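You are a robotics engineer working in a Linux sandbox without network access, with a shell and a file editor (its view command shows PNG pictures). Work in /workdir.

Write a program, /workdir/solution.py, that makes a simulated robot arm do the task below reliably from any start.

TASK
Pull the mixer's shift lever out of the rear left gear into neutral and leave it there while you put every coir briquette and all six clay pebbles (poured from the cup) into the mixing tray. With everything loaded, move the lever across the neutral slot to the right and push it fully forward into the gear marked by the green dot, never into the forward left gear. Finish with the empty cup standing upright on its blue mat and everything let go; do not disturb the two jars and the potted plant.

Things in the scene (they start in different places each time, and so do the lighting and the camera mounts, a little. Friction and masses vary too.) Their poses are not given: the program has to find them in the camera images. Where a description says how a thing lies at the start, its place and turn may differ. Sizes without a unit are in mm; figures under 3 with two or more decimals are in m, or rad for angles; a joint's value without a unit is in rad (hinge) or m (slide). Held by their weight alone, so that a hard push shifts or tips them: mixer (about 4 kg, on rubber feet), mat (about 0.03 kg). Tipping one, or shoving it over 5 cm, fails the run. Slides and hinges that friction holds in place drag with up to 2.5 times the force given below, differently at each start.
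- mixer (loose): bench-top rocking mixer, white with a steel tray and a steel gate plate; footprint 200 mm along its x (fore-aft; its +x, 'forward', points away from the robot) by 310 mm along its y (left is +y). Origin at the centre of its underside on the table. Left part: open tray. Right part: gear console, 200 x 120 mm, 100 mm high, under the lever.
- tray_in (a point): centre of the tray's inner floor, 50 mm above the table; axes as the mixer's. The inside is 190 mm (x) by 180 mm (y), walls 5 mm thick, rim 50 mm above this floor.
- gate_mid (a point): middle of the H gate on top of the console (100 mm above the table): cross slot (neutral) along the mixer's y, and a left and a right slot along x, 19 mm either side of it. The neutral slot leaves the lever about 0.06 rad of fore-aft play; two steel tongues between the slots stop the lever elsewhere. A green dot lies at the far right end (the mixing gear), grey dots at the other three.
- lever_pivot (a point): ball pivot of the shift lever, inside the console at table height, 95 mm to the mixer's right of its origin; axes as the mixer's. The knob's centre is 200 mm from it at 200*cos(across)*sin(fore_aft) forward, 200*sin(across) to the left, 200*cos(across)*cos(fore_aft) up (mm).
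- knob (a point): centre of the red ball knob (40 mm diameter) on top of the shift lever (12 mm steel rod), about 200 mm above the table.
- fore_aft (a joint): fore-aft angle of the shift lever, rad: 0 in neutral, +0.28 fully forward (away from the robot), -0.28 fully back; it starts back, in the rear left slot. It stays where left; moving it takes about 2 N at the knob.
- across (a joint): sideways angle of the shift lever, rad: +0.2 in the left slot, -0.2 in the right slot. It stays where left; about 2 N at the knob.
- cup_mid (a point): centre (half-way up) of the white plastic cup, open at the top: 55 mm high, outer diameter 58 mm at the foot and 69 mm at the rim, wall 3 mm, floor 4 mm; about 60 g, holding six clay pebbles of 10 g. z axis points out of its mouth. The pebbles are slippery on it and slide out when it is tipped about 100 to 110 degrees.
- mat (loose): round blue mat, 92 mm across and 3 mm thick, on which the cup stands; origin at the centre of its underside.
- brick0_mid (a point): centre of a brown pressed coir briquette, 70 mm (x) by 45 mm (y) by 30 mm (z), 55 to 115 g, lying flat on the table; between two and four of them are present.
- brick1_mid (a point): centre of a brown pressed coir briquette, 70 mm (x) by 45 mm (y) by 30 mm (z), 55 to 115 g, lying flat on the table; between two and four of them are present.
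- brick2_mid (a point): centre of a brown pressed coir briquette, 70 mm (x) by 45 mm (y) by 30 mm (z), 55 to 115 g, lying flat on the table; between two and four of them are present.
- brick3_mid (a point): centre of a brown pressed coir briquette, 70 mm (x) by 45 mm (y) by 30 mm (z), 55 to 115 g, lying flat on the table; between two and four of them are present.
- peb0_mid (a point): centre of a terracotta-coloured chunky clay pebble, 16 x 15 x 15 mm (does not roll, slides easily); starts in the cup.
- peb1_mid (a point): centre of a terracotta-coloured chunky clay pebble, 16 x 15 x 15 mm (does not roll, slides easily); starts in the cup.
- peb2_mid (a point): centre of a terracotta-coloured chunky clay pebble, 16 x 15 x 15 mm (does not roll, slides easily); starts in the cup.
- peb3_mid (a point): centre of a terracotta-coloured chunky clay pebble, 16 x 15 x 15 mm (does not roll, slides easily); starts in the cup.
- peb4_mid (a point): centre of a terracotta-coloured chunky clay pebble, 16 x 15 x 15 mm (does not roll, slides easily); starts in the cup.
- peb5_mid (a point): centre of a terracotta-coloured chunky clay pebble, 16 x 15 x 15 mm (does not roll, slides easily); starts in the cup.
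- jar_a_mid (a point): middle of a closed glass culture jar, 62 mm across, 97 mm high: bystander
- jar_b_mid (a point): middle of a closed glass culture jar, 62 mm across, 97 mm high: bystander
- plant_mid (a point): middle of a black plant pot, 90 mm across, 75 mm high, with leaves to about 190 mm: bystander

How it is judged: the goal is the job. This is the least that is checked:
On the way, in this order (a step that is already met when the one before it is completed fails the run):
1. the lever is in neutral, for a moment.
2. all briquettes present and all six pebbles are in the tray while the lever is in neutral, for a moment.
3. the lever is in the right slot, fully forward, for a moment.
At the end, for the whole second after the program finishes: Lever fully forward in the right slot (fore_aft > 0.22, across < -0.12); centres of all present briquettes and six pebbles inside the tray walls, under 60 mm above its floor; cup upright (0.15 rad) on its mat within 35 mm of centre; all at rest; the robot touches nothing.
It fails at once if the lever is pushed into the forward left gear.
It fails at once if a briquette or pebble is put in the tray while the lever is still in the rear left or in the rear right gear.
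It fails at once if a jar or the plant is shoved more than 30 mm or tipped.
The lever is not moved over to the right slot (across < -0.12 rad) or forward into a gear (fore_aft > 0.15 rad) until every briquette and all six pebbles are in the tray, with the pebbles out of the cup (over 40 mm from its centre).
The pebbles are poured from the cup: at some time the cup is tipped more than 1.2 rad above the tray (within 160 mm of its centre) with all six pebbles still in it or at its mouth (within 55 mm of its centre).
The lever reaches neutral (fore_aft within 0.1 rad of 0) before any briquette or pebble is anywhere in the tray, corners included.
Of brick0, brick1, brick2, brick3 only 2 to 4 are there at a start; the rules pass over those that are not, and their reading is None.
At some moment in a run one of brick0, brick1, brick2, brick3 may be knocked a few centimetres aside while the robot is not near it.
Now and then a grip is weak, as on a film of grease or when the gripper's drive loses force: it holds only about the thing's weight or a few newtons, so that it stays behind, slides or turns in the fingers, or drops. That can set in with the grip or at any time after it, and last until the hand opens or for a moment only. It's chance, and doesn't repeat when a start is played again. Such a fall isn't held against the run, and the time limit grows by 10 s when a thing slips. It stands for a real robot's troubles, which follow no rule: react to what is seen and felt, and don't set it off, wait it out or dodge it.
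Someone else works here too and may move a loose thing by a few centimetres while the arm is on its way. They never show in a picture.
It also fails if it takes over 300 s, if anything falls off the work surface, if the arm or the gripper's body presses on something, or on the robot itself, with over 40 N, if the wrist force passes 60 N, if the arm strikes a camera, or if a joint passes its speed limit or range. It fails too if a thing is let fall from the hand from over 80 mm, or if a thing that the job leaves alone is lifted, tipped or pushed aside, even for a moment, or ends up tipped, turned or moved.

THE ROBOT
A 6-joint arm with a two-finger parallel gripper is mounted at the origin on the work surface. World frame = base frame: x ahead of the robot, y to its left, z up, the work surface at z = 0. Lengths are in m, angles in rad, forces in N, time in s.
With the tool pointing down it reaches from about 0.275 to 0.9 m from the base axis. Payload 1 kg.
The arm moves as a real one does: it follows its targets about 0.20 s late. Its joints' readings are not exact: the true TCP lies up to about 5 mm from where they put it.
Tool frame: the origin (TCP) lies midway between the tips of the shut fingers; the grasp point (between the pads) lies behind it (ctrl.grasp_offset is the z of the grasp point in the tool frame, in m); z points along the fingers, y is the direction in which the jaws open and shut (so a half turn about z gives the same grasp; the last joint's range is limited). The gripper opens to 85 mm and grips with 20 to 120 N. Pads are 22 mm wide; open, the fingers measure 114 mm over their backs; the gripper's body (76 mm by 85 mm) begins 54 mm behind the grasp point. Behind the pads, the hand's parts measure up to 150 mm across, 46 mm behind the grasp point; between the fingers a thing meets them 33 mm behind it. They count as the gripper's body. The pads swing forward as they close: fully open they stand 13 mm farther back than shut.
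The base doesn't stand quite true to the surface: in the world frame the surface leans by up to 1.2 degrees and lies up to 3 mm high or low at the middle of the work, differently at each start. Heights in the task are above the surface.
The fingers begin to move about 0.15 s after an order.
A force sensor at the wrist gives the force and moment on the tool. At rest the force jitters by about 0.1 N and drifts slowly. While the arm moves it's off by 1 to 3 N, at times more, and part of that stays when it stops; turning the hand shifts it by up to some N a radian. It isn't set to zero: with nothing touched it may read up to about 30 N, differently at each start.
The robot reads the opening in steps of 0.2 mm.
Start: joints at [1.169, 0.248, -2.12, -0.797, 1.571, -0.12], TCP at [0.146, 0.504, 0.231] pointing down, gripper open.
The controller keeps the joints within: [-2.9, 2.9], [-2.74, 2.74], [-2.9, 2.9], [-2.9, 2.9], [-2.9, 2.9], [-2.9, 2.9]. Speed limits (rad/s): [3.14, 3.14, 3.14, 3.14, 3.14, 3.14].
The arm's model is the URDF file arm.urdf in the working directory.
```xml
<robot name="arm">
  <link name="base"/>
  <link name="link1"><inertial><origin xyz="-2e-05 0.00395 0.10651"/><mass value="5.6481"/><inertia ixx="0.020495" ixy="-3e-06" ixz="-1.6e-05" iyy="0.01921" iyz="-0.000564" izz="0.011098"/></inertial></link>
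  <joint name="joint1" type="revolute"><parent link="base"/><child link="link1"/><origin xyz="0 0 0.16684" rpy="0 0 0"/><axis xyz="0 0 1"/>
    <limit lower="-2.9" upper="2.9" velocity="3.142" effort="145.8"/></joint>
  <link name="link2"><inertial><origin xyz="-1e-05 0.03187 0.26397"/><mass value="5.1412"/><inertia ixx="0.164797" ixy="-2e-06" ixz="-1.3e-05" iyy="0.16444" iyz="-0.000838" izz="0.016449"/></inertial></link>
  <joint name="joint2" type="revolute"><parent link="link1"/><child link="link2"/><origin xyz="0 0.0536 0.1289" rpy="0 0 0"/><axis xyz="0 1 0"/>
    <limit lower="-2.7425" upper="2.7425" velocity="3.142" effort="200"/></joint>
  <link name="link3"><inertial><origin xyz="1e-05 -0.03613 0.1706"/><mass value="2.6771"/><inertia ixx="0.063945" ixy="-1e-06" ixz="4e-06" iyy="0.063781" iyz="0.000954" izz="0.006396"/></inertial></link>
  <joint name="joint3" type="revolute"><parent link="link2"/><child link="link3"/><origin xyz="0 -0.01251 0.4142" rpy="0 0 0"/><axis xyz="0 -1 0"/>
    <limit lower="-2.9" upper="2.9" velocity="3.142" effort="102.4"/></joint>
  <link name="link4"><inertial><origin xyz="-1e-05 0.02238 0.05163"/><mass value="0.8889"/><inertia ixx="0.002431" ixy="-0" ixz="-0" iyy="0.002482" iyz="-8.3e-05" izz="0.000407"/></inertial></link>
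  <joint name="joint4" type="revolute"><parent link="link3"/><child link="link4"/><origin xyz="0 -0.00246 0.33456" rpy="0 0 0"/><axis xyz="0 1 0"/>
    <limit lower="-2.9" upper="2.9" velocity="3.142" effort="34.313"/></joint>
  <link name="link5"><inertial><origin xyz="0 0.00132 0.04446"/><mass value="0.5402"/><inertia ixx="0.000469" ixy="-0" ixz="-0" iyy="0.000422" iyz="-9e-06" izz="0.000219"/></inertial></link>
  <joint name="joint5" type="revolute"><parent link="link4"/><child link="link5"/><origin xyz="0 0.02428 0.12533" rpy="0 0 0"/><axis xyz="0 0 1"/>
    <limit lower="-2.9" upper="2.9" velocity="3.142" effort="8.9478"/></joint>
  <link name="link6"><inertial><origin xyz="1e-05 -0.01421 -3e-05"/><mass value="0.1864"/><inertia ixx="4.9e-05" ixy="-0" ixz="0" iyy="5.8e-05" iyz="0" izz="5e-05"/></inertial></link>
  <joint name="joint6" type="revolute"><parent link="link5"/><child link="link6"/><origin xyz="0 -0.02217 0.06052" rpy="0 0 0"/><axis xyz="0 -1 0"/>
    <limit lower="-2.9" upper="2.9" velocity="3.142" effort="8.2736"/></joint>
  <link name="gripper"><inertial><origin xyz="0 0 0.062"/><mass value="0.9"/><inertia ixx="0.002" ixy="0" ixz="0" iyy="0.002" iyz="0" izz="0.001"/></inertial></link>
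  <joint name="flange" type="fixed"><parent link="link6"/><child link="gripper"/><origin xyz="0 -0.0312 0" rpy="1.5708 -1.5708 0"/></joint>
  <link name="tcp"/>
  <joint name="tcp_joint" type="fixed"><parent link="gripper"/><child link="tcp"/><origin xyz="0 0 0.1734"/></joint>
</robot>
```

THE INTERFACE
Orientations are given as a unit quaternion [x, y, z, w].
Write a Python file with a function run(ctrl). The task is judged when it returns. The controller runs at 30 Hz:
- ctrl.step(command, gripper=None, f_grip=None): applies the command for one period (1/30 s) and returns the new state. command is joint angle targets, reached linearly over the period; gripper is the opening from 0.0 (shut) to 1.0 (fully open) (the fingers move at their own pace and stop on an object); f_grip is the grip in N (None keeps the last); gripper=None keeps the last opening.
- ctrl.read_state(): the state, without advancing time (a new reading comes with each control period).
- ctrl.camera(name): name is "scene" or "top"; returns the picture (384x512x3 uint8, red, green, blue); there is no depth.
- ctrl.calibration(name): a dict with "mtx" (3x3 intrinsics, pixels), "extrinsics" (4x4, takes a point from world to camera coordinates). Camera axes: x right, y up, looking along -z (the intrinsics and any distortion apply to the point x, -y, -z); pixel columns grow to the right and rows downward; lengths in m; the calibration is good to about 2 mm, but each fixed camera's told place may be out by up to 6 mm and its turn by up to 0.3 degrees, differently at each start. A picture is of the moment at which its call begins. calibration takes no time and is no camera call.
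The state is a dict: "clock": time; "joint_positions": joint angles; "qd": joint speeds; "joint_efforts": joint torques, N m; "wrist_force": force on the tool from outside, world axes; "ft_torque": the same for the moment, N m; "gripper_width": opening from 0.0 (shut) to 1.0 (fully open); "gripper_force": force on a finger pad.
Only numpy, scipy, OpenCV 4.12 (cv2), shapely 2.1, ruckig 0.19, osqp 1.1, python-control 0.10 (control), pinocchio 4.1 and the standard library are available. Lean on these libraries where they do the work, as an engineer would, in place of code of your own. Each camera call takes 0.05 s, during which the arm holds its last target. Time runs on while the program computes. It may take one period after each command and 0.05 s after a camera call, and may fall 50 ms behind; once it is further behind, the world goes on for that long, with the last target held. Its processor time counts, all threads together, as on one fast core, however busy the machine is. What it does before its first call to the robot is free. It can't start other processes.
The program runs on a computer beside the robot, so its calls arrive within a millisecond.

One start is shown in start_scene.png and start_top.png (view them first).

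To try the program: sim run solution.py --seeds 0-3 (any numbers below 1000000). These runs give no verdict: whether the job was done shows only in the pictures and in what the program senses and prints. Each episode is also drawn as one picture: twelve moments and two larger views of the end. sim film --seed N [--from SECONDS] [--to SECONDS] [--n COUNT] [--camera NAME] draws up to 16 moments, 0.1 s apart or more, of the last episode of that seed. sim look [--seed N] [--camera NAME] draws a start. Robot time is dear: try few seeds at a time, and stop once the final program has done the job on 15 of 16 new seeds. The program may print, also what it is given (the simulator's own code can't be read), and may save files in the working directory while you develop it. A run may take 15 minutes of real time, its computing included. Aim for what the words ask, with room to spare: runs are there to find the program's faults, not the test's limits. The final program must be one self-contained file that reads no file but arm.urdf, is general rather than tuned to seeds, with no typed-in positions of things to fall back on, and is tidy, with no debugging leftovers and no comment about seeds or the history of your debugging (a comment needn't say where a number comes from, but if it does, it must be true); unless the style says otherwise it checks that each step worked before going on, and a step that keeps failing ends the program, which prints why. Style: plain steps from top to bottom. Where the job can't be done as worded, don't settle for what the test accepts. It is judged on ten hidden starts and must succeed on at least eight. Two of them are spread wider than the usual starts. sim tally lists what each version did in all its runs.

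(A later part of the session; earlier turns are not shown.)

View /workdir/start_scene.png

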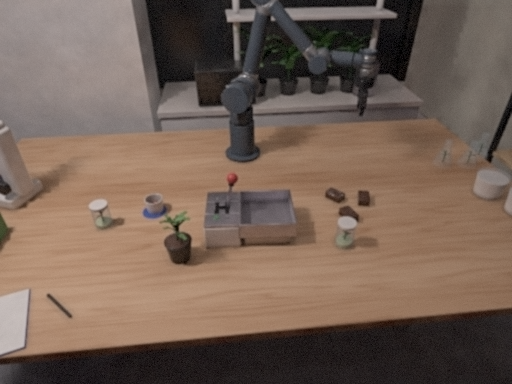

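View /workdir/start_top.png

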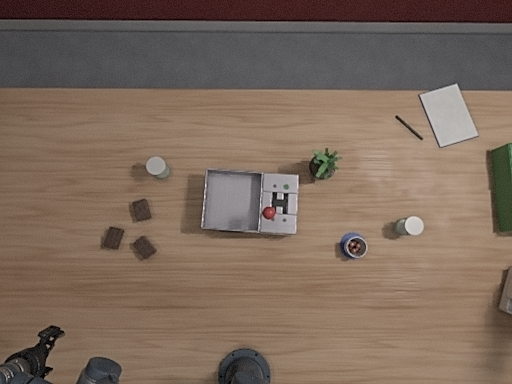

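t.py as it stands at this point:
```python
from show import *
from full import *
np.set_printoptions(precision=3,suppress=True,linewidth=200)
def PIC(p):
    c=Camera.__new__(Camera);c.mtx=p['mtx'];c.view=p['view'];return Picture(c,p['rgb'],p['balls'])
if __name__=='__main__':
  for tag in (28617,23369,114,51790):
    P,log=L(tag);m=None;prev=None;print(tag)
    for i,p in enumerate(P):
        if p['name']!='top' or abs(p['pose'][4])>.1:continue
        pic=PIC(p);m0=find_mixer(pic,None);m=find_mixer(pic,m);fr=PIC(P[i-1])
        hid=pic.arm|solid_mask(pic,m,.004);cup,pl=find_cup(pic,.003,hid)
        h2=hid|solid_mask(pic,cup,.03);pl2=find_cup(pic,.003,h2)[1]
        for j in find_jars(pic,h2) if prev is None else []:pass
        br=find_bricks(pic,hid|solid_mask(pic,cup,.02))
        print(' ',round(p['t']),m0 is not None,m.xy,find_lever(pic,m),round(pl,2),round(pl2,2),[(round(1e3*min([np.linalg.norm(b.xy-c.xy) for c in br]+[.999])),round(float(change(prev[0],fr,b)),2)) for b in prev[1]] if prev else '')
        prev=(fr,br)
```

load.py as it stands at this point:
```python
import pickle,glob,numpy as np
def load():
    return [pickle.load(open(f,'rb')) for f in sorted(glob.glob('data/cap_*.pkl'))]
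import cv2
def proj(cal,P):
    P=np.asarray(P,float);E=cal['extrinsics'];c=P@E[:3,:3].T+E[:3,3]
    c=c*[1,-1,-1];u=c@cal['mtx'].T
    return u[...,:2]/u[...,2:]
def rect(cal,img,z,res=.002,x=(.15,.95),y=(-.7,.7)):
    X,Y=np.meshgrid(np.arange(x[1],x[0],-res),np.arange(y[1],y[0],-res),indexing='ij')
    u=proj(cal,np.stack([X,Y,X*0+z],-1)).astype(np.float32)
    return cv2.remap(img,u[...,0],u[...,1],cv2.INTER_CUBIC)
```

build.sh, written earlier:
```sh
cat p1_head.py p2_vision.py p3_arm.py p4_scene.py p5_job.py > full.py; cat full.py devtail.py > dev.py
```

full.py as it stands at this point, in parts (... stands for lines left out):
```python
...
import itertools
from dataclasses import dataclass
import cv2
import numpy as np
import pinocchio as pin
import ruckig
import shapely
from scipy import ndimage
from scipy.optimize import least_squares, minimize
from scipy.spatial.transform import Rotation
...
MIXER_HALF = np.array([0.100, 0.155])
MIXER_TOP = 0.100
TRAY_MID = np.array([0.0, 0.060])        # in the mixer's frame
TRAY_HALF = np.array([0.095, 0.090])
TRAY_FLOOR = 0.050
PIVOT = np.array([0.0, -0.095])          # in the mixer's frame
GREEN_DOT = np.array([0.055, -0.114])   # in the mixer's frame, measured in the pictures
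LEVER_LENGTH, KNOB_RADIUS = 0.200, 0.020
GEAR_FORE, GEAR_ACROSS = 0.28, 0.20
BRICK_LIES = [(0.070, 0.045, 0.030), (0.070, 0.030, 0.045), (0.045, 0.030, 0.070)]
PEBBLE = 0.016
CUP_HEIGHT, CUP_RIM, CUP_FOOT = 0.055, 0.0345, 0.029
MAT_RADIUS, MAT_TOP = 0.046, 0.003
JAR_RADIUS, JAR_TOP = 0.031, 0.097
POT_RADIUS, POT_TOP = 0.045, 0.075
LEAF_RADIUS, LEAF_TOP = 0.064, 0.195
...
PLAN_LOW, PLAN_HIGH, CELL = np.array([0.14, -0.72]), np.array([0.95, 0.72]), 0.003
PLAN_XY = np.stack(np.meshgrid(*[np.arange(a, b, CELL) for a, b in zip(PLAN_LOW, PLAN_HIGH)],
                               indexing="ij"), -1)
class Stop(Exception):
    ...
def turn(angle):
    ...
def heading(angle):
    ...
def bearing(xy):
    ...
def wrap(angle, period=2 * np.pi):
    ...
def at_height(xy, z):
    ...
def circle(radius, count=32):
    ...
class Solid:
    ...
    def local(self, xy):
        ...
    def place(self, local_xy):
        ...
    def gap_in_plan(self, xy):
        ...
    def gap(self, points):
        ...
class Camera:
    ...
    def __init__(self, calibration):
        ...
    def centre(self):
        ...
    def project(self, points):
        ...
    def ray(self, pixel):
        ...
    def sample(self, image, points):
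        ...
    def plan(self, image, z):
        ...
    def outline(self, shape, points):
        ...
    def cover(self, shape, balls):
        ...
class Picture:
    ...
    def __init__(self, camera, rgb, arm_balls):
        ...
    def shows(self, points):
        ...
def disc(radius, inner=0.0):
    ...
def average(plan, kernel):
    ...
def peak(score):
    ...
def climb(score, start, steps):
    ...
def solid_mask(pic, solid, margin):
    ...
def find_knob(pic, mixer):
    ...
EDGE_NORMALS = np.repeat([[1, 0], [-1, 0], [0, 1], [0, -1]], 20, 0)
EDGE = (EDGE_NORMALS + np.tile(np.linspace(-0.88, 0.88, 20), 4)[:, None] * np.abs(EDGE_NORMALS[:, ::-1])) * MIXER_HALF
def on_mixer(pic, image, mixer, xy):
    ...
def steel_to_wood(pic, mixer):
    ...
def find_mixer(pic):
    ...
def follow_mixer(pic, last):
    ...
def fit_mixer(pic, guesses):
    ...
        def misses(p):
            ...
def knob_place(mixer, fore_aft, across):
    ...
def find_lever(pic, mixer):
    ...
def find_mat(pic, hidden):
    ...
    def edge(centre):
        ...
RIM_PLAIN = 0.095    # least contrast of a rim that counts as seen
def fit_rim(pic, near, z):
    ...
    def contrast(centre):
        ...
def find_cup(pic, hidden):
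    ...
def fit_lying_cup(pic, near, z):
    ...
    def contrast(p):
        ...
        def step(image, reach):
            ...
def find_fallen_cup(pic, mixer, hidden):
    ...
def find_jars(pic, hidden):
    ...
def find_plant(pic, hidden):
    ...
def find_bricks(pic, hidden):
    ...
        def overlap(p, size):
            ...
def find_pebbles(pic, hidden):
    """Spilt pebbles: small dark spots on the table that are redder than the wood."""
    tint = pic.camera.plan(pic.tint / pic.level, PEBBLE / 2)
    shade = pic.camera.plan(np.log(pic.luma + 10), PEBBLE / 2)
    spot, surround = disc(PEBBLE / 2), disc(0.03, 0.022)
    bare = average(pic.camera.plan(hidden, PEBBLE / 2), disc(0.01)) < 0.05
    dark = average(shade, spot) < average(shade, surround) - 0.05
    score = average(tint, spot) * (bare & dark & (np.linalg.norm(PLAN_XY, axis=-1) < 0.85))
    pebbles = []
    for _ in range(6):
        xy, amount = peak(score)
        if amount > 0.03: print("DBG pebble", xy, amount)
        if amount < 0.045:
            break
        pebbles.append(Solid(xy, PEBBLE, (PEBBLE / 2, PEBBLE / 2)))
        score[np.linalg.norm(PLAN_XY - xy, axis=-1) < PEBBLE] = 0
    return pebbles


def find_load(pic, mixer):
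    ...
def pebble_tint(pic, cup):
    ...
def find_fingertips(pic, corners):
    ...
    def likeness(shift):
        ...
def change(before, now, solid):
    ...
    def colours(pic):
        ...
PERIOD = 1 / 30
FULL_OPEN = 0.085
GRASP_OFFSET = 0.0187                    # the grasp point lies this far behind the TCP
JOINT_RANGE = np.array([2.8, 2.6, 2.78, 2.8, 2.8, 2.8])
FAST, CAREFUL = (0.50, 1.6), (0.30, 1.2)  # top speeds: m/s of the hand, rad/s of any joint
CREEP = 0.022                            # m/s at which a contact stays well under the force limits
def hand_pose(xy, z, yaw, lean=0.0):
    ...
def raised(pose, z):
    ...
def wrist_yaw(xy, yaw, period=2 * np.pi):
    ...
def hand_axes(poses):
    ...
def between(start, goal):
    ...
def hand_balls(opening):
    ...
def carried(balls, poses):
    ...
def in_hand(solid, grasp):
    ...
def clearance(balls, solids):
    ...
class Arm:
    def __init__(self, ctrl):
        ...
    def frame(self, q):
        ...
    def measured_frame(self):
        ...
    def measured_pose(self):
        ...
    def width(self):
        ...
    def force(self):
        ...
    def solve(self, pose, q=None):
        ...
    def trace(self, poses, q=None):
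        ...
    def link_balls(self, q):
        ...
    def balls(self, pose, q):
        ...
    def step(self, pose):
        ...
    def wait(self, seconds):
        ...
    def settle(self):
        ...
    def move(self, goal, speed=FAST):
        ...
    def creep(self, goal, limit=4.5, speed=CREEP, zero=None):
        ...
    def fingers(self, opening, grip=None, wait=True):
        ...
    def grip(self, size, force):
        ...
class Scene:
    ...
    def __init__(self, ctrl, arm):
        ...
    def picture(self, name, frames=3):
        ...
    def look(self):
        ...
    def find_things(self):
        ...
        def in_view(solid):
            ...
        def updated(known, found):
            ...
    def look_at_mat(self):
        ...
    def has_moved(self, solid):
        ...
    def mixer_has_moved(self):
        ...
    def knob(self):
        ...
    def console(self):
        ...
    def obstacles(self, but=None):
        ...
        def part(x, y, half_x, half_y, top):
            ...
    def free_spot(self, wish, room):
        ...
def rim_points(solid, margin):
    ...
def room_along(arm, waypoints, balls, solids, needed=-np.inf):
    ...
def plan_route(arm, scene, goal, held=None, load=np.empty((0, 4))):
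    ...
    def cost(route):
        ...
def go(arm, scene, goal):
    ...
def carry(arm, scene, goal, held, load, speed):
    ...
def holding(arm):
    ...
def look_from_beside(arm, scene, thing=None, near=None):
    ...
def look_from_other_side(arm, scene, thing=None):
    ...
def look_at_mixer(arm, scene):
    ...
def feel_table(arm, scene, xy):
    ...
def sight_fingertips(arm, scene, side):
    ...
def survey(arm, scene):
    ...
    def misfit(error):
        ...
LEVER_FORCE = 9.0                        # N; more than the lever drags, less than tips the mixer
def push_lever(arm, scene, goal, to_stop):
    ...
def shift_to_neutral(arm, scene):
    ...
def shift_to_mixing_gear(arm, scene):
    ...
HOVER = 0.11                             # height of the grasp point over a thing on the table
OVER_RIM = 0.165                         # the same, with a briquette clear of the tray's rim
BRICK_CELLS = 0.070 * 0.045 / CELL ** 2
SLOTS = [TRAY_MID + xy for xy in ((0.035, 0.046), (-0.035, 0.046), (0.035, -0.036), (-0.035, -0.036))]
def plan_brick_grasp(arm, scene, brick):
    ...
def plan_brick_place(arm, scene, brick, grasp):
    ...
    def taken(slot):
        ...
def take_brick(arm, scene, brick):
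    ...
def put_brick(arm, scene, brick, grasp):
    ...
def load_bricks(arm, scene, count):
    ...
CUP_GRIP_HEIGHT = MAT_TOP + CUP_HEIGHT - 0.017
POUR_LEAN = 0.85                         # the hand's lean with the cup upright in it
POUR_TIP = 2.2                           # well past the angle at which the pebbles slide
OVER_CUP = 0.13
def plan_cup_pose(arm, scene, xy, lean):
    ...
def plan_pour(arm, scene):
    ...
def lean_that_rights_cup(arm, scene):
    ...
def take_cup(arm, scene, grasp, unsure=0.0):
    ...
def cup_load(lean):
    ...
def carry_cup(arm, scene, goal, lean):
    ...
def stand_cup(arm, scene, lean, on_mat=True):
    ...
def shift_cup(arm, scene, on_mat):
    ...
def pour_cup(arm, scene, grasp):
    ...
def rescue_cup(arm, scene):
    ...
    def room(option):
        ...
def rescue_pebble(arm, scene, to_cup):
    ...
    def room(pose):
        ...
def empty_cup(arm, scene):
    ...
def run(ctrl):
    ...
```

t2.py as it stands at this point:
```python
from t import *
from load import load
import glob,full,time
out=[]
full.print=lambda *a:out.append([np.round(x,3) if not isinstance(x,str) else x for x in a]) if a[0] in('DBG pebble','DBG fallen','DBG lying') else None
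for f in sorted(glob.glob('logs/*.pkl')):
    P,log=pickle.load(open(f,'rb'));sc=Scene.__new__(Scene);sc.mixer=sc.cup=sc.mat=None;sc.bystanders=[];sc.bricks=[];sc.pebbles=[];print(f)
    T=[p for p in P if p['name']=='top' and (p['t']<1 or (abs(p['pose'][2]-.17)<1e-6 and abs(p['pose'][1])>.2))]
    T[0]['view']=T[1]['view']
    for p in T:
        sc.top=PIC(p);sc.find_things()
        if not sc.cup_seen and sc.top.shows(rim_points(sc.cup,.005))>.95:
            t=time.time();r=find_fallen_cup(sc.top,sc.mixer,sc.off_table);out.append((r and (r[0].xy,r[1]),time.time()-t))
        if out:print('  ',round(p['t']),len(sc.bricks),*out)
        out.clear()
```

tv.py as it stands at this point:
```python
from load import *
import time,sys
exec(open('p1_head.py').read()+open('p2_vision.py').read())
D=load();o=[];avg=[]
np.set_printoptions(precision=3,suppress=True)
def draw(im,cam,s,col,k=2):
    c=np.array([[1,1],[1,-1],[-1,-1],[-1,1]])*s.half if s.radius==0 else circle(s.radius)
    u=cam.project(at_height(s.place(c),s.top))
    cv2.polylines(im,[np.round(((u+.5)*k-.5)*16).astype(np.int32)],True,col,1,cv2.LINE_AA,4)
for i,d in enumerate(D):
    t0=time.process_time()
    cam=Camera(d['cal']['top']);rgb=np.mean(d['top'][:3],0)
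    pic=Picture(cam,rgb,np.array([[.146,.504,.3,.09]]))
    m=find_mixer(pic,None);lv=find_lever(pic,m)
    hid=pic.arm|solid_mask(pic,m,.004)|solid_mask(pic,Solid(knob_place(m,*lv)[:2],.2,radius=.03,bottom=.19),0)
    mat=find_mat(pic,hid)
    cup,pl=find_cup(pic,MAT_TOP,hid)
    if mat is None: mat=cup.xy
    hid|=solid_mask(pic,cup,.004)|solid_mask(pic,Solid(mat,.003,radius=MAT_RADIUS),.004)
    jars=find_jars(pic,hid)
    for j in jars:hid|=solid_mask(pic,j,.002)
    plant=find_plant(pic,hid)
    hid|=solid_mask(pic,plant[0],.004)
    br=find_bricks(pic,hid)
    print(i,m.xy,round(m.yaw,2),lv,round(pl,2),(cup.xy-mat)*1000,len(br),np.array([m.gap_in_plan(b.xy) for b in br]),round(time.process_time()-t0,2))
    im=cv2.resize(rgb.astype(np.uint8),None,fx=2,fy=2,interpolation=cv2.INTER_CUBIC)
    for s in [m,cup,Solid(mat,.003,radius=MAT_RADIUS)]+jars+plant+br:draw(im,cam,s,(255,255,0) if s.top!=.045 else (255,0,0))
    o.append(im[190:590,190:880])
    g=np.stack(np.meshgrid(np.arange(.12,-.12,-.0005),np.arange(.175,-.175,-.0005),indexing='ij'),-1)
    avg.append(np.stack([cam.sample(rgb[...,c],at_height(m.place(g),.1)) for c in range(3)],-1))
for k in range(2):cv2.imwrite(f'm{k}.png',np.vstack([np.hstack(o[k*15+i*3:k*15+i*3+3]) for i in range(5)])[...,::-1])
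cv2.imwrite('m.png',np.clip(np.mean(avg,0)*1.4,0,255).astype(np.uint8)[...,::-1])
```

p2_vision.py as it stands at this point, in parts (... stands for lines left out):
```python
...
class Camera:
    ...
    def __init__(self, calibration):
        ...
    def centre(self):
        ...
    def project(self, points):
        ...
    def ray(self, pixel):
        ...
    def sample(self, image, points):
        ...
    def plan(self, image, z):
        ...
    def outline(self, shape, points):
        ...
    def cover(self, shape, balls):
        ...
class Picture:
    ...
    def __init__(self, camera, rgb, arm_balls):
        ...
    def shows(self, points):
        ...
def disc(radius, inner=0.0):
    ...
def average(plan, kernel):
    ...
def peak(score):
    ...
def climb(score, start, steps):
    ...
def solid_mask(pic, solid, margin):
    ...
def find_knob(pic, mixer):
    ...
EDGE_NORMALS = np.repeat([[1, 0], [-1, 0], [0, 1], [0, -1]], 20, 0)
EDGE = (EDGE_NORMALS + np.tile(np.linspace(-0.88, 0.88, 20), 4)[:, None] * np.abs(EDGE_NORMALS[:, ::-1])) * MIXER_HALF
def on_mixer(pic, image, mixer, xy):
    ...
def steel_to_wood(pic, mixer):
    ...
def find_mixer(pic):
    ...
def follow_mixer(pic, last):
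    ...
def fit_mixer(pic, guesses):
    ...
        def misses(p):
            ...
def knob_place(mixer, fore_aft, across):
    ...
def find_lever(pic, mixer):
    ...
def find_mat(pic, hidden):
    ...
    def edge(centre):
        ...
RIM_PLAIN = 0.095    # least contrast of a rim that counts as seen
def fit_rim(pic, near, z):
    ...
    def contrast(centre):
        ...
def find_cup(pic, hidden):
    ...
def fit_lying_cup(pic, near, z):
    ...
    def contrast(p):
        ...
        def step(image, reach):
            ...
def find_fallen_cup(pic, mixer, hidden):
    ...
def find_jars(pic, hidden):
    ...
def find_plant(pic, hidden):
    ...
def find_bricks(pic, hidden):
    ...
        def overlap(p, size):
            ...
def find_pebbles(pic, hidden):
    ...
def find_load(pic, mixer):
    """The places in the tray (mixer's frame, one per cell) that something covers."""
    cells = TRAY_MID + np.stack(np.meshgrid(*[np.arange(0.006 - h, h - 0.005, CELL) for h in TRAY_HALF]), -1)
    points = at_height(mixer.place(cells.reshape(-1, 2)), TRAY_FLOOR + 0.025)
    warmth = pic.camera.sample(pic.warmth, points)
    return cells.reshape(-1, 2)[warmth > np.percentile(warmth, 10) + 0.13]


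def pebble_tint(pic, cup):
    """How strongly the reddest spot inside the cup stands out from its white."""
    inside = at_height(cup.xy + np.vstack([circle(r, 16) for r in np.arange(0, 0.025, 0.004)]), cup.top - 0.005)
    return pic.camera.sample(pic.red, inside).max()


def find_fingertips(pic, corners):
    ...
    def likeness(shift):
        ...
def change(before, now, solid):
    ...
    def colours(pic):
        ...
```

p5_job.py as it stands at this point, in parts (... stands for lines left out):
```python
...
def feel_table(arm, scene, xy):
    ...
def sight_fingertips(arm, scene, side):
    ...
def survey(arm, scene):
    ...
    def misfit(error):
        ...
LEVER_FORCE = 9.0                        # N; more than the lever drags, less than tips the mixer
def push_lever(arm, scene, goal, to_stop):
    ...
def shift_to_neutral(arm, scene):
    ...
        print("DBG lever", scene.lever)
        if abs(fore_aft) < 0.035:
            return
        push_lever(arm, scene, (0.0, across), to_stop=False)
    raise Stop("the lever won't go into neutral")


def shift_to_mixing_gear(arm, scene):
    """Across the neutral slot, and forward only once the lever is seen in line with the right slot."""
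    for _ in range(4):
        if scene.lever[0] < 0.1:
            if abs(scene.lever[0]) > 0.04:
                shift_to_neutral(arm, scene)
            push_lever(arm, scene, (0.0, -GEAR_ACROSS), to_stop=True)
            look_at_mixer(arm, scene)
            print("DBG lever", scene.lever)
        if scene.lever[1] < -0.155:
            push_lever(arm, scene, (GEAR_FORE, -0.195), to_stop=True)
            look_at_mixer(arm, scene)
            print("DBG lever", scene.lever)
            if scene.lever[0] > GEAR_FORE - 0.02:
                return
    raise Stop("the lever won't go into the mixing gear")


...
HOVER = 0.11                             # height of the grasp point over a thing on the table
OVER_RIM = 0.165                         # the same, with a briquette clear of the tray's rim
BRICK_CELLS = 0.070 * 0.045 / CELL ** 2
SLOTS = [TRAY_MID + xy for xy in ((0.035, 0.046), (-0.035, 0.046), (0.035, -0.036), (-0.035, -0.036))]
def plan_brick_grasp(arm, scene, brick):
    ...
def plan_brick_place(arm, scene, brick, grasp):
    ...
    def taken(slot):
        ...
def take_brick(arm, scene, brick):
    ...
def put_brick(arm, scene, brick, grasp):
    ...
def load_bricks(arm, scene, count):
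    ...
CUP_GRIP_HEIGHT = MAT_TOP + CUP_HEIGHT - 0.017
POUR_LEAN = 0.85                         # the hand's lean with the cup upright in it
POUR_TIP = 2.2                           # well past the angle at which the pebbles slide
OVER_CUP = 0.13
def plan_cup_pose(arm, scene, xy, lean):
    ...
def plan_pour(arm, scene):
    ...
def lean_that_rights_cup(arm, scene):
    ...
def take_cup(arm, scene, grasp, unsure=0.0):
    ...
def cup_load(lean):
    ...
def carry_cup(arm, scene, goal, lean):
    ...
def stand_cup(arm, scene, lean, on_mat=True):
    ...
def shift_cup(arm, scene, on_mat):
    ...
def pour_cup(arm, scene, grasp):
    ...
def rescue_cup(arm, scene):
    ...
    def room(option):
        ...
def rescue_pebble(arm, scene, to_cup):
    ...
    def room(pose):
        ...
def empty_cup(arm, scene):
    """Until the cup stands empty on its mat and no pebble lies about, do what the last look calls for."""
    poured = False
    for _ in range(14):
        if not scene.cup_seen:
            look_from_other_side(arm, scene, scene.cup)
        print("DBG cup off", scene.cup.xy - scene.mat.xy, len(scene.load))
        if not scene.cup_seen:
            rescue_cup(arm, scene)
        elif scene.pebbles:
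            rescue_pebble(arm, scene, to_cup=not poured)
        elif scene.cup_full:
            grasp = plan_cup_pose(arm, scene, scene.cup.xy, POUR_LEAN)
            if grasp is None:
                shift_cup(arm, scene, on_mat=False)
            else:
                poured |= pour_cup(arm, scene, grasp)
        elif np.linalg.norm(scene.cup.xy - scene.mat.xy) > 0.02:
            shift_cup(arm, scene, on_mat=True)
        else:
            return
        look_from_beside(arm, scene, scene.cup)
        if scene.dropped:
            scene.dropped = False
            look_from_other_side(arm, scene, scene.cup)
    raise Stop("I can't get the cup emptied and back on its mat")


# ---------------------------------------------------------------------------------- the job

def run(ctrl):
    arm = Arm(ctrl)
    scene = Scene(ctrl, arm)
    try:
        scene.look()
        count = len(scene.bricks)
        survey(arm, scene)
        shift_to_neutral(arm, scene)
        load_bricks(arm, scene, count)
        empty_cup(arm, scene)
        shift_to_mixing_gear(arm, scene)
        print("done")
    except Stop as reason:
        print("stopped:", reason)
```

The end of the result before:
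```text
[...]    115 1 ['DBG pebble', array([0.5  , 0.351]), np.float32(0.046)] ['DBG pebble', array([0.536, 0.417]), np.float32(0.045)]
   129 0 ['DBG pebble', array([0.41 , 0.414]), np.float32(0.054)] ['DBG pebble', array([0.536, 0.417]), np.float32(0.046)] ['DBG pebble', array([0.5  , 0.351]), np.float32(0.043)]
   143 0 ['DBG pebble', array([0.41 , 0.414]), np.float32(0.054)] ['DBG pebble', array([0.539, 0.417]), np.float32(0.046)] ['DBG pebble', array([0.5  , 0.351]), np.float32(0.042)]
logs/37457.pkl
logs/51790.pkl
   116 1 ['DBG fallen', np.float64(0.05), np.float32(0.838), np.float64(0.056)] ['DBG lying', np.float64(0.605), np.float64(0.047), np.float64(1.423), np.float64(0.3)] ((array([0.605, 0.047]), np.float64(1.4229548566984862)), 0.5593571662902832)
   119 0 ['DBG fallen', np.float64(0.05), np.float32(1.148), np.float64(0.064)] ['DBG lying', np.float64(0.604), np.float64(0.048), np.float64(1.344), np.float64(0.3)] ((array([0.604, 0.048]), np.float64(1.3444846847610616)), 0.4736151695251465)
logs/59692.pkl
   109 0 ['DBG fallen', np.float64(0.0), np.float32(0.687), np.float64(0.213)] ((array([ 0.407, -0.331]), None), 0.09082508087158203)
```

```bash
cd /workdir; cat > t2.py <<'E'
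from t import *
from load import load
import glob,full,time
src=open('full.py').read().replace('if amount > 0.03: print','if True: print').replace('amount < 0.045','amount < 0.025');g={};exec(src,g)
out=[];g['print']=lambda *a:out.append(round(float(a[2]),3)) if a[0]=='DBG pebble' else None
def new():
    sc=g['Scene'].__new__(g['Scene']);sc.mixer=sc.cup=sc.mat=None;sc.bystanders=[];sc.bricks=[];sc.pebbles=[];return sc
def cons(sc):
    pic=sc.top;c=PIVOT+np.stack(np.meshgrid(np.arange(-.09,.091,.003),np.arange(-.05,.056,.003)),-1).reshape(-1,2)
    v=on_mixer(pic,pic.warmth*~solid_mask(pic,sc.knob,.012),sc.mixer,c);return round(float(v.max()-np.median(v)),2)
C=[]
for d in load():
    sc=new();sc.top=Picture(Camera(d['cal']['top']),np.mean(d['top'][:3],0),np.array([[.146,.504,.3,.09]]));sc.find_things();C.append(cons(sc))
print(out,C);out.clear()
for f in sorted(glob.glob('logs/*.pkl')):
    P,log=pickle.load(open(f,'rb'));sc=new();C=[]
    T=[p for p in P if p['name']=='top' and (p['t']<1 or (abs(p['pose'][2]-.17)<1e-6 and abs(p['pose'][1])>.2))]
    T[0]['view']=T[1]['view']
    for p in T:
        sc.top=PIC(p);sc.find_things();C.append(cons(sc))
    print(f,out,max(C));out.clear()
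E
python t2.py
```

```text
[0.015, 0.007, 0.015, 0.012, 0.01, 0.013, 0.01, 0.011, 0.011, 0.012, 0.014, 0.015, 0.013, 0.016, 0.013, 0.015, 0.013, 0.013, 0.016, 0.014, 0.011, 0.011, 0.011, 0.016, 0.01, 0.013, 0.015, 0.011, 0.016, 0.015] [0.06, 0.05, 0.08, 0.08, 0.06, 0.06, 0.08, 0.06, 0.07, 0.06, 0.09, 0.07, 0.05, 0.06, 0.04, 0.05, 0.05, 0.09, 0.05, 0.05, 0.06, 0.07, 0.05, 0.04, 0.09, 0.09, 0.09, 0.05, 0.04, 0.06]
logs/114.pkl [0.011, 0.011, 0.01, 0.01, 0.011, 0.01, 0.011, 0.011, 0.01, 0.011, 0.011, 0.012, 0.011] 0.08
logs/13526.pkl [0.012, 0.013, 0.013, 0.012, 0.012, 0.012, 0.012, 0.012, 0.012, 0.012, 0.012, 0.013, 0.013] 0.07
logs/14266.pkl [0.021, 0.015, 0.016, 0.017, 0.017, 0.016, 0.014, 0.016, 0.02, 0.016, 0.015, 0.016] 0.08
logs/1732.pkl [0.015, 0.011, 0.011, 0.011, 0.011, 0.012, 0.012] 0.06
logs/22955.pkl [0.012, 0.01, 0.01, 0.012, 0.01, 0.009, 0.011, 0.012, 0.011, 0.011, 0.015] 0.11
logs/23369.pkl [0.012, 0.016, 0.013, 0.012, 0.015, 0.015, 0.013, 0.014, 0.013] 0.08
logs/24495.pkl [0.012, 0.016, 0.013, 0.017, 0.014, 0.012, 0.012, 0.014, 0.014, 0.018] 0.07
logs/28617.pkl [0.015, 0.015, 0.015, 0.066, 0.061, 0.03, 0.023, 0.016, 0.015, 0.015, 0.015, 0.016, 0.014, 0.014, 0.015] 0.09
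logs/32134.pkl [0.014, 0.016, 0.013, 0.014, 0.012, 0.012, 0.047, 0.046, 0.014, 0.046, 0.045, 0.014, 0.054, 0.046, 0.043, 0.013, 0.054, 0.046, 0.042, 0.017] 0.1
logs/37457.pkl [0.011, 0.017, 0.012, 0.014, 0.015, 0.01, 0.012, 0.011, 0.012, 0.016, 0.013] 0.07
logs/51790.pkl [0.01, 0.01, 0.009, 0.011, 0.009, 0.01, 0.011, 0.01, 0.011] 0.06
logs/59692.pkl [0.012, 0.012, 0.014, 0.011, 0.013, 0.013, 0.012, 0.012, 0.012] 0.06
```

```bash
cd /workdir; python - <<'E'
s=open('p2_vision.py').read()
s=s.replace("amount < 0.045","amount < 0.031")
s=s.replace("def pebble_tint(",'''def console_is_bare(pic, mixer, knob):
    """Whether nothing brown or terracotta lies on top of the console."""
    cells = PIVOT + list(itertools.product(np.arange(-0.09, 0.091, CELL), np.arange(-0.05, 0.056, CELL)))
    warmth = on_mixer(pic, pic.warmth * ~solid_mask(pic, knob, 0.012), mixer, cells)
    return warmth.max() < np.median(warmth) + 0.22


def pebble_tint(''')
open('p2_vision.py','w').write(s)
s=open('p5_job.py').read()
s=s.replace("""    poured = False
    for _ in range(14):
""","""    poured, marks = False, scene.pebbles     # nothing can have been spilt yet, so these aren't pebbles
    for _ in range(14):
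""").replace("""        if not scene.cup_seen:
            rescue_cup(arm, scene)
""","""        scene.pebbles = [p for p in scene.pebbles if all(mark.gap_in_plan(p.xy) > 0 for mark in marks)]
        if not scene.cup_seen:
            rescue_cup(arm, scene)
""")
s=s.replace("def run(ctrl):",'''def check_loaded(arm, scene, count):
    """Before the lever leaves the left of the neutral slot: nothing may be left outside the tray."""
    if not scene.mixer_seen:
        look_at_mixer(arm, scene)
    if scene.bricks:
        load_bricks(arm, scene, count)
    if not console_is_bare(scene.top, scene.mixer, scene.knob):
        raise Stop("something has fallen on the console instead of into the tray")


def run(ctrl):''').replace("        shift_to_mixing_gear(arm, scene)\n        print","        check_loaded(arm, scene, count)\n        shift_to_mixing_gear(arm, scene)\n        print")
open('p5_job.py','w').write(s)
E
echo '{"1732":["pour",3.7],"51790":["pour",3.7],"59692":["back",1.3],"32134":["out",0.9]}' > drop.json
sh build.sh; for s in 5 4 7 10; do sim run dev.py --seeds $s > r$s.txt & done; wait; cat r5.txt r4.txt r7.txt r10.txt | grep -v "DBG bricks\|DBG table\|^     \[\|cup pose\|DBG pour\|tips\|grasp\|DBG set"
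```

```text
seed 5: ran (144.54 s, 0.61 s of it while the program computed)
  peaks (forces smoothed over 0.04 s; joint_speed as a share of its limit): {'wrist_N': 25.47, 'joint_speed': 0.51}; upsets: ['brick2 knocked at 63.5 s']
  printed:
    0.0 tag 1732
    21.8 DBG lever [-0.2556  0.1986]
    34.7 DBG lever [-0.0037  0.2002]
    64.4 DBG cup off [0.0073 0.0066] 740
    69.4 DBG cup depth 0.0
    72.7 DBG follow None
    79.6 the cup slipped out of the fingers
    83.3 DBG rims []
    86.8 DBG rims []
    90.4 DBG rims []
    90.4 DBG cup off [0.0072 0.006 ] 927
    90.4 DBG fallen 0.05 0.9199 0.0639
    90.4 DBG lying 0.6072 0.0299 1.5419 0.2969
    90.4 picking up the fallen cup
    90.4 DBG rescue [0.6075 0.0399 0.079  1.5419 0.4   ] 0.012
    98.2 DBG cup depth 0.0
    110.9 DBG cup set 0.0021
    115.8 DBG rims [0.1]
    115.8 DBG cup off [-0.0043  0.0042] 914
    129.7 DBG lever [-0.0028 -0.1934]
    143.0 DBG lever [ 0.2898 -0.1944]
    143.0 done
seed 5 drawn, picture: /workdir/pics/film_51_5.png
1 run
seed 4: ran (171.17 s, 1.27 s of it while the program computed)
  peaks (forces smoothed over 0.04 s; joint_speed as a share of its limit): {'wrist_N': 31.91, 'joint_speed': 0.51}
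  printed:
    0.0 tag 51790
    21.1 DBG lever [-0.2194  0.175 ]
    34.1 DBG lever [-0.0168  0.1793]
    94.0 DBG cup off [-0.0012  0.0096] 1534
    98.8 DBG cup depth 0.0
    104.5 DBG follow None
    111.7 the cup slipped out of the fingers
    116.0 DBG rims [0.08]
    119.1 DBG rims []
    123.0 DBG rims []
    123.0 DBG cup off [-0.0016  0.0092] 1645
    123.0 DBG fallen 0.05 1.0143 0.0651
    123.0 DBG lying 0.6023 0.0422 1.4607 0.3
    123.0 picking up the fallen cup
    123.0 DBG rescue [0.6034 0.0521 0.079  1.4607 0.7   ] 0.012
    131.7 DBG cup depth 0.0109
    139.7 DBG cup set 0.0138
    142.9 DBG cup off [-0.001  -0.0022] 1754
    156.2 DBG rims [0.08]
    156.2 DBG lever [-0.0097 -0.201 ]
    169.7 DBG rims [0.05]
    169.7 DBG lever [ 0.2875 -0.2053]
    169.7 done
seed 4 drawn, picture: /workdir/pics/film_50_4.png
1 run
seed 7: ran (164.32 s, 1.38 s of it while the program computed)
  peaks (forces smoothed over 0.04 s; joint_speed as a share of its limit): {'wrist_N': 23.19, 'joint_speed': 0.5}; upsets: ['brick1 knocked at 33.3 s']
  printed:
    0.0 tag 59692
    21.8 DBG lever [-0.2558  0.194 ]
    34.5 DBG lever [0.0016 0.1944]
    80.4 DBG cup off [0.     0.0074] 1043
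    85.5 DBG cup depth 0.0
    91.0 DBG follow None
    98.8 DBG in hand 0.85 0.1612
    102.2 the cup slipped out of the fingers
    106.0 DBG rims [0.04]
    109.5 DBG rims [0.04]
    113.4 DBG rims [0.04]
    113.4 DBG cup off [0.0003 0.0082] 1309
    113.4 DBG fallen 0.0 1.0552 0.0412
    113.4 DBG lying 0.3649 0.1736 1.4173 0.2696
    113.4 DBG fallen 0.05 0.6633 0.0528
    113.4 DBG lying 0.4797 0.1093 3.0646 0.159
    113.4 picking up the fallen cup
    113.4 DBG rescue [0.3664 0.1835 0.029  1.4173 0.7   ] 0.012
    120.6 DBG cup depth 0.0
    131.7 DBG cup set -0.001
    135.3 DBG cup off [0.0052 0.003 ] 1309
    149.0 DBG lever [ 0.0051 -0.1945]
    162.9 DBG lever [ 0.3056 -0.1966]
    162.9 done
seed 7 drawn, picture: /workdir/pics/film_49_7.png
1 run
seed 10: ran (171.43 s, 0.92 s of it while the program computed)
  peaks (forces smoothed over 0.04 s; joint_speed as a share of its limit): {'wrist_N': 27.31, 'joint_speed': 0.5}; upsets: ['brick1 knocked at 17.9 s']
  printed:
    0.0 tag 32134
    20.9 DBG lever [-0.2453  0.1876]
    34.0 DBG lever [-0.0116  0.1884]
    80.5 DBG cup off [-0.0042  0.0001] 1241
    85.5 DBG cup depth 0.0
    88.6 the cup slipped out of the fingers
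    92.4 DBG pebble [0.521 0.429] 0.0455
    95.6 DBG pebble [0.422 0.414] 0.0476
    95.6 DBG pebble [0.521 0.429] 0.046
    95.6 DBG cup off [-0.02   -0.0126] 1284
    95.6 picking up a spilt pebble
    107.6 DBG cup off [-0.0198 -0.0134] 1249
    107.6 picking up a spilt pebble
    118.4 DBG cup off [-0.0208 -0.0136] 1247
    123.5 DBG cup depth 0.0
    126.8 DBG follow None
    134.4 DBG in hand 0.85 0.1869
    139.3 DBG cup set 0.0017
    142.6 DBG cup off [-0.0015 -0.0008] 1545
    156.3 DBG lever [-0.0073 -0.1979]
    169.9 DBG lever [ 0.2896 -0.1957]
    169.9 done
seed 10 drawn, picture: /workdir/pics/film_52_10.png
1 run
```

```bash
cd /workdir; python - <<'E'
from t import *
rows=[]
for tag in (1732,51790,59692,32134):
    P,log=L(tag);T=[p for p in P if p['name']=='top'];m=find_mixer(PIC(T[0]));c=at_height(m.place(TRAY_MID),.08)
    k=[p for p in T if abs(p['pose'][2]-.17)<1e-6]
    w=lambda p:cv2.resize(np.clip(p['rgb'][125:295,90:430]*1.3,0,255).astype(np.uint8),(960,480),interpolation=cv2.INTER_CUBIC)
    rows.append([w(k[-3] if tag!=32134 else min(k,key=lambda p:abs(p['t']-95.6))),crop(T[-1],c,40,6),crop(k[-3],c,40,6)])
save(rows)
E
```

View /workdir/m.png

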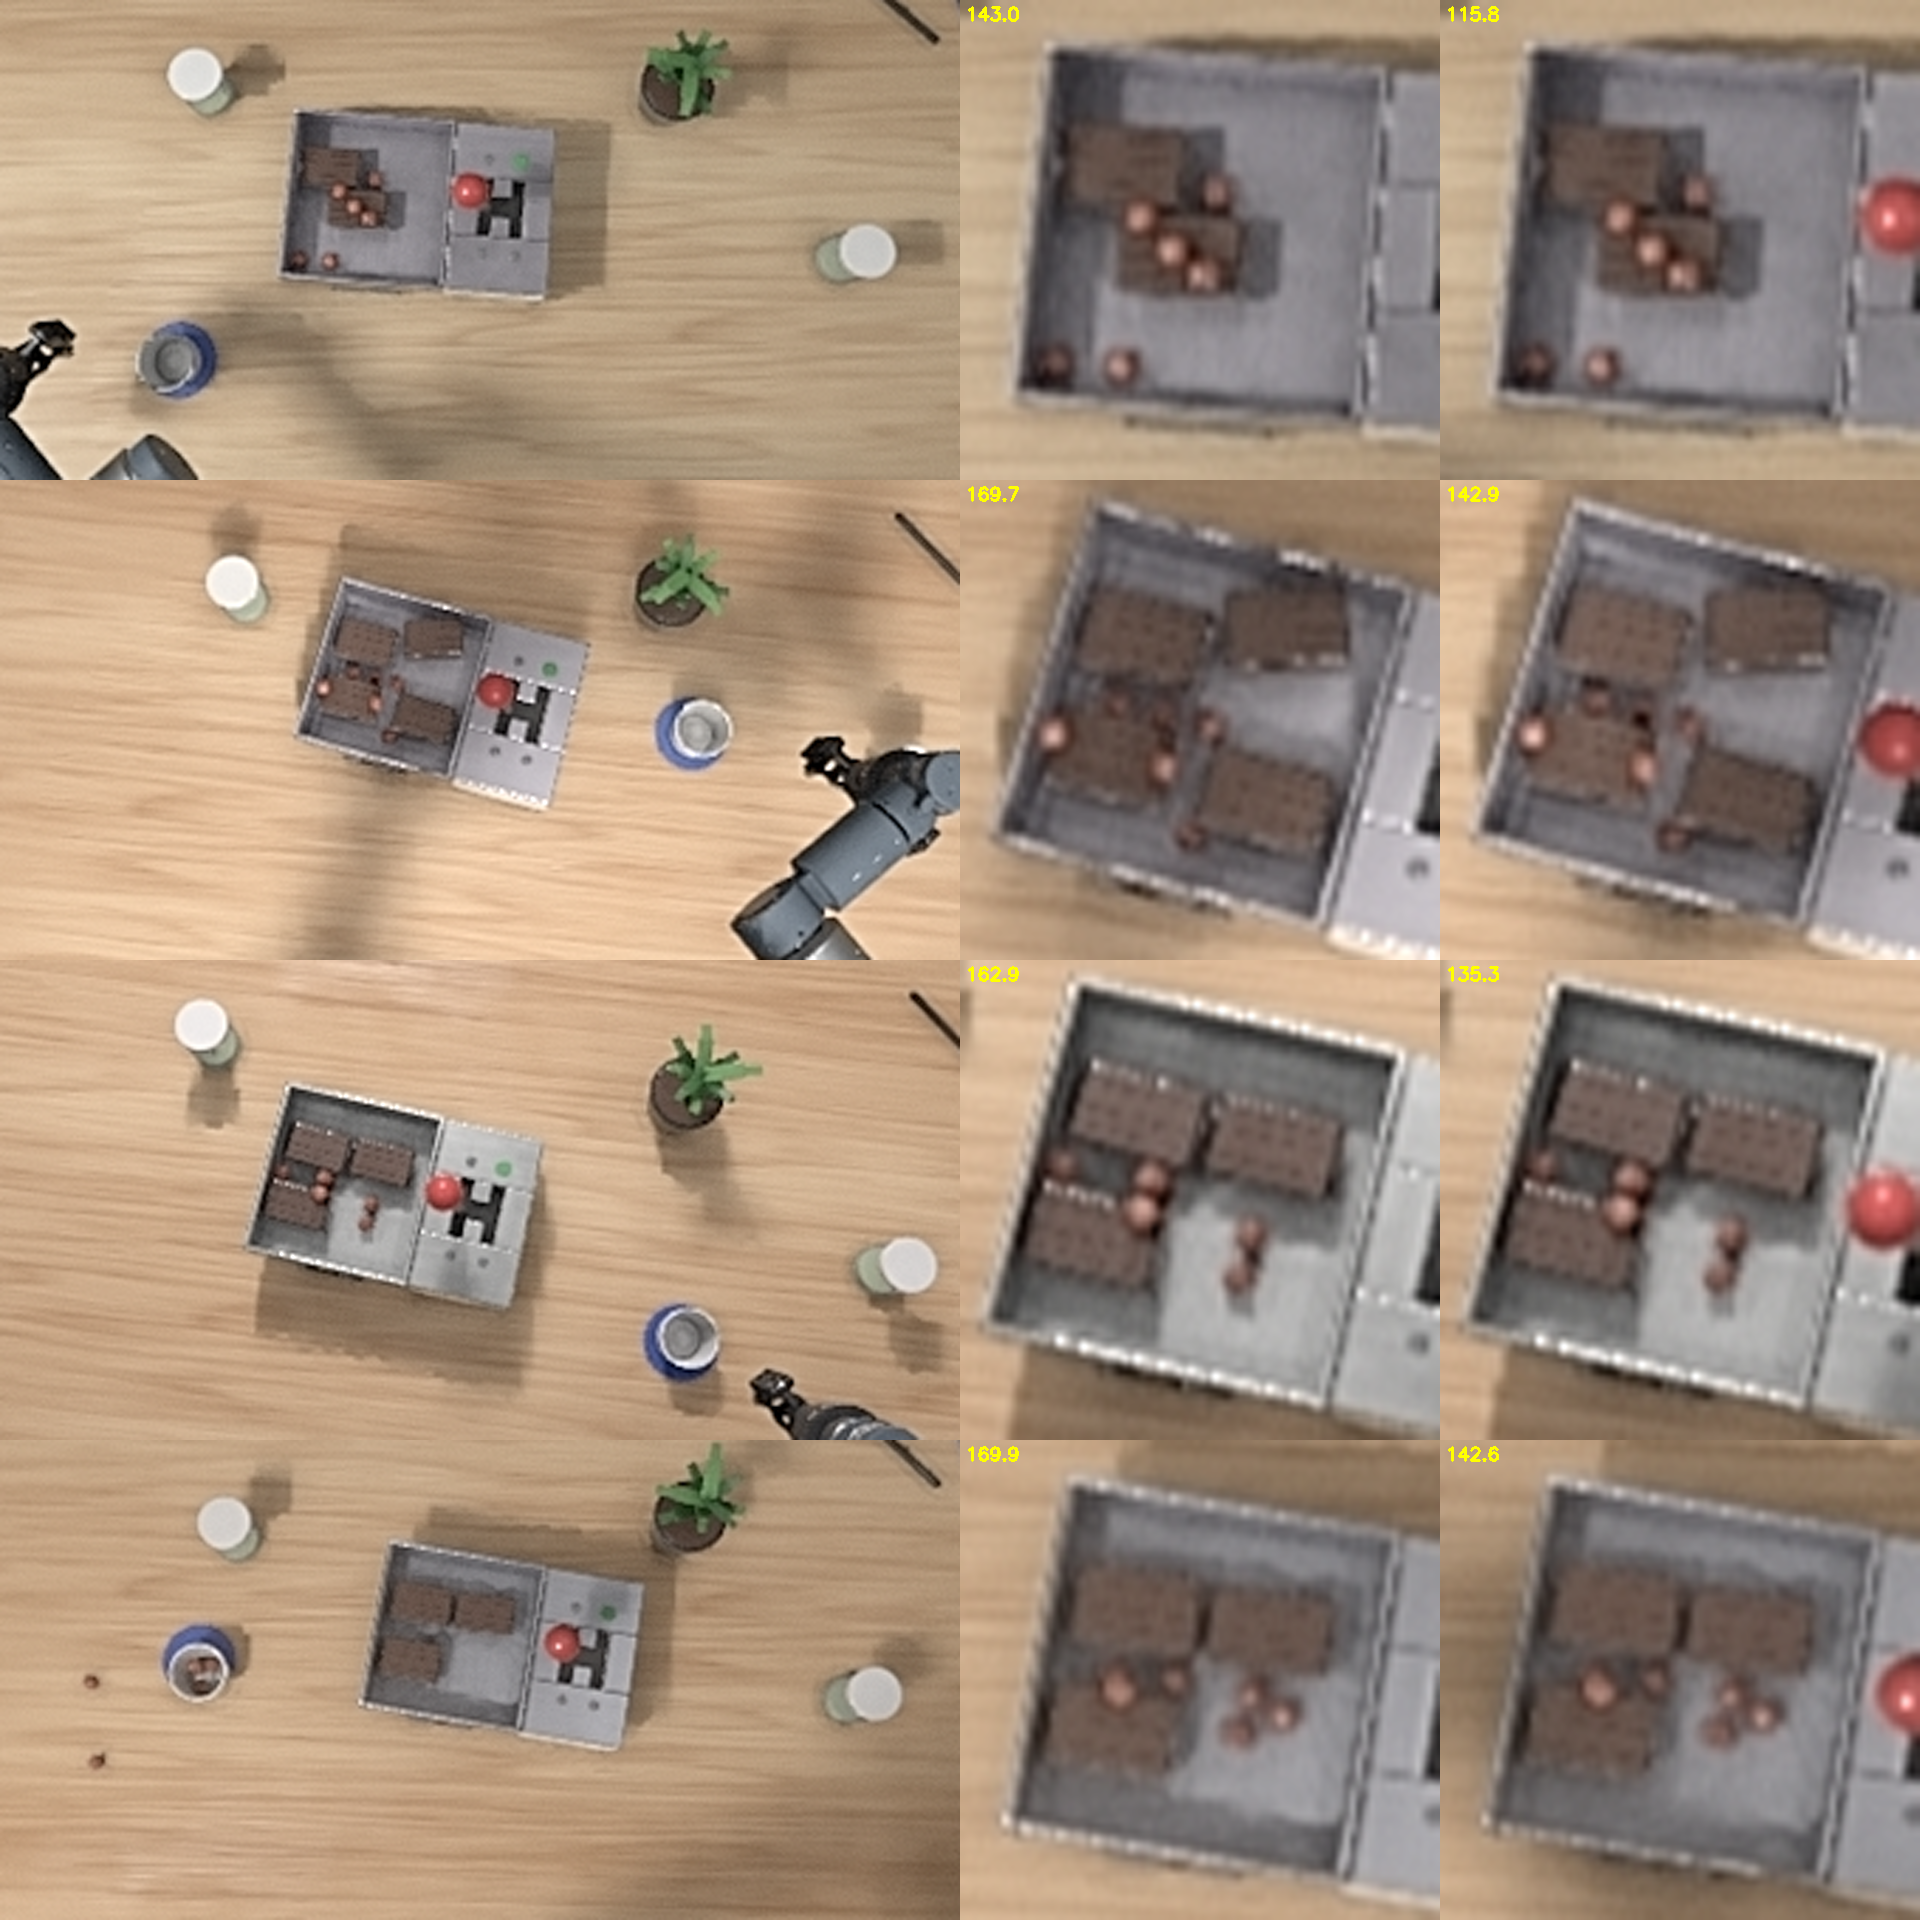

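```bash
cd /workdir; python - <<'E'
from t import *
rows=[]
for tag,t0 in ((59692,91),(32134,126.8)):
    P,log=L(tag);T=[p for p in P if p['name']=='top'];m=find_mixer(PIC(T[0]));c=at_height(m.place(TRAY_MID+[0,.03]),.07)
    k=[p for p in T if abs(p['pose'][2]-.17)<1e-6];h=min(T,key=lambda p:abs(p['t']-t0))
    a=dict(k[-1]);a['rgb']=np.mean([p['rgb'] for p in k[-3:]],0).astype(np.uint8)
    rows.append([crop(h,h['pose'][:3],20,12,1.8),crop(a,c,20,12,2.2),cv2.resize(np.maximum(k[-3]['rgb'],k[-1]['rgb'])[60:340,40:480],(900,480))])
save(rows)
E
```

View /workdir/m.png

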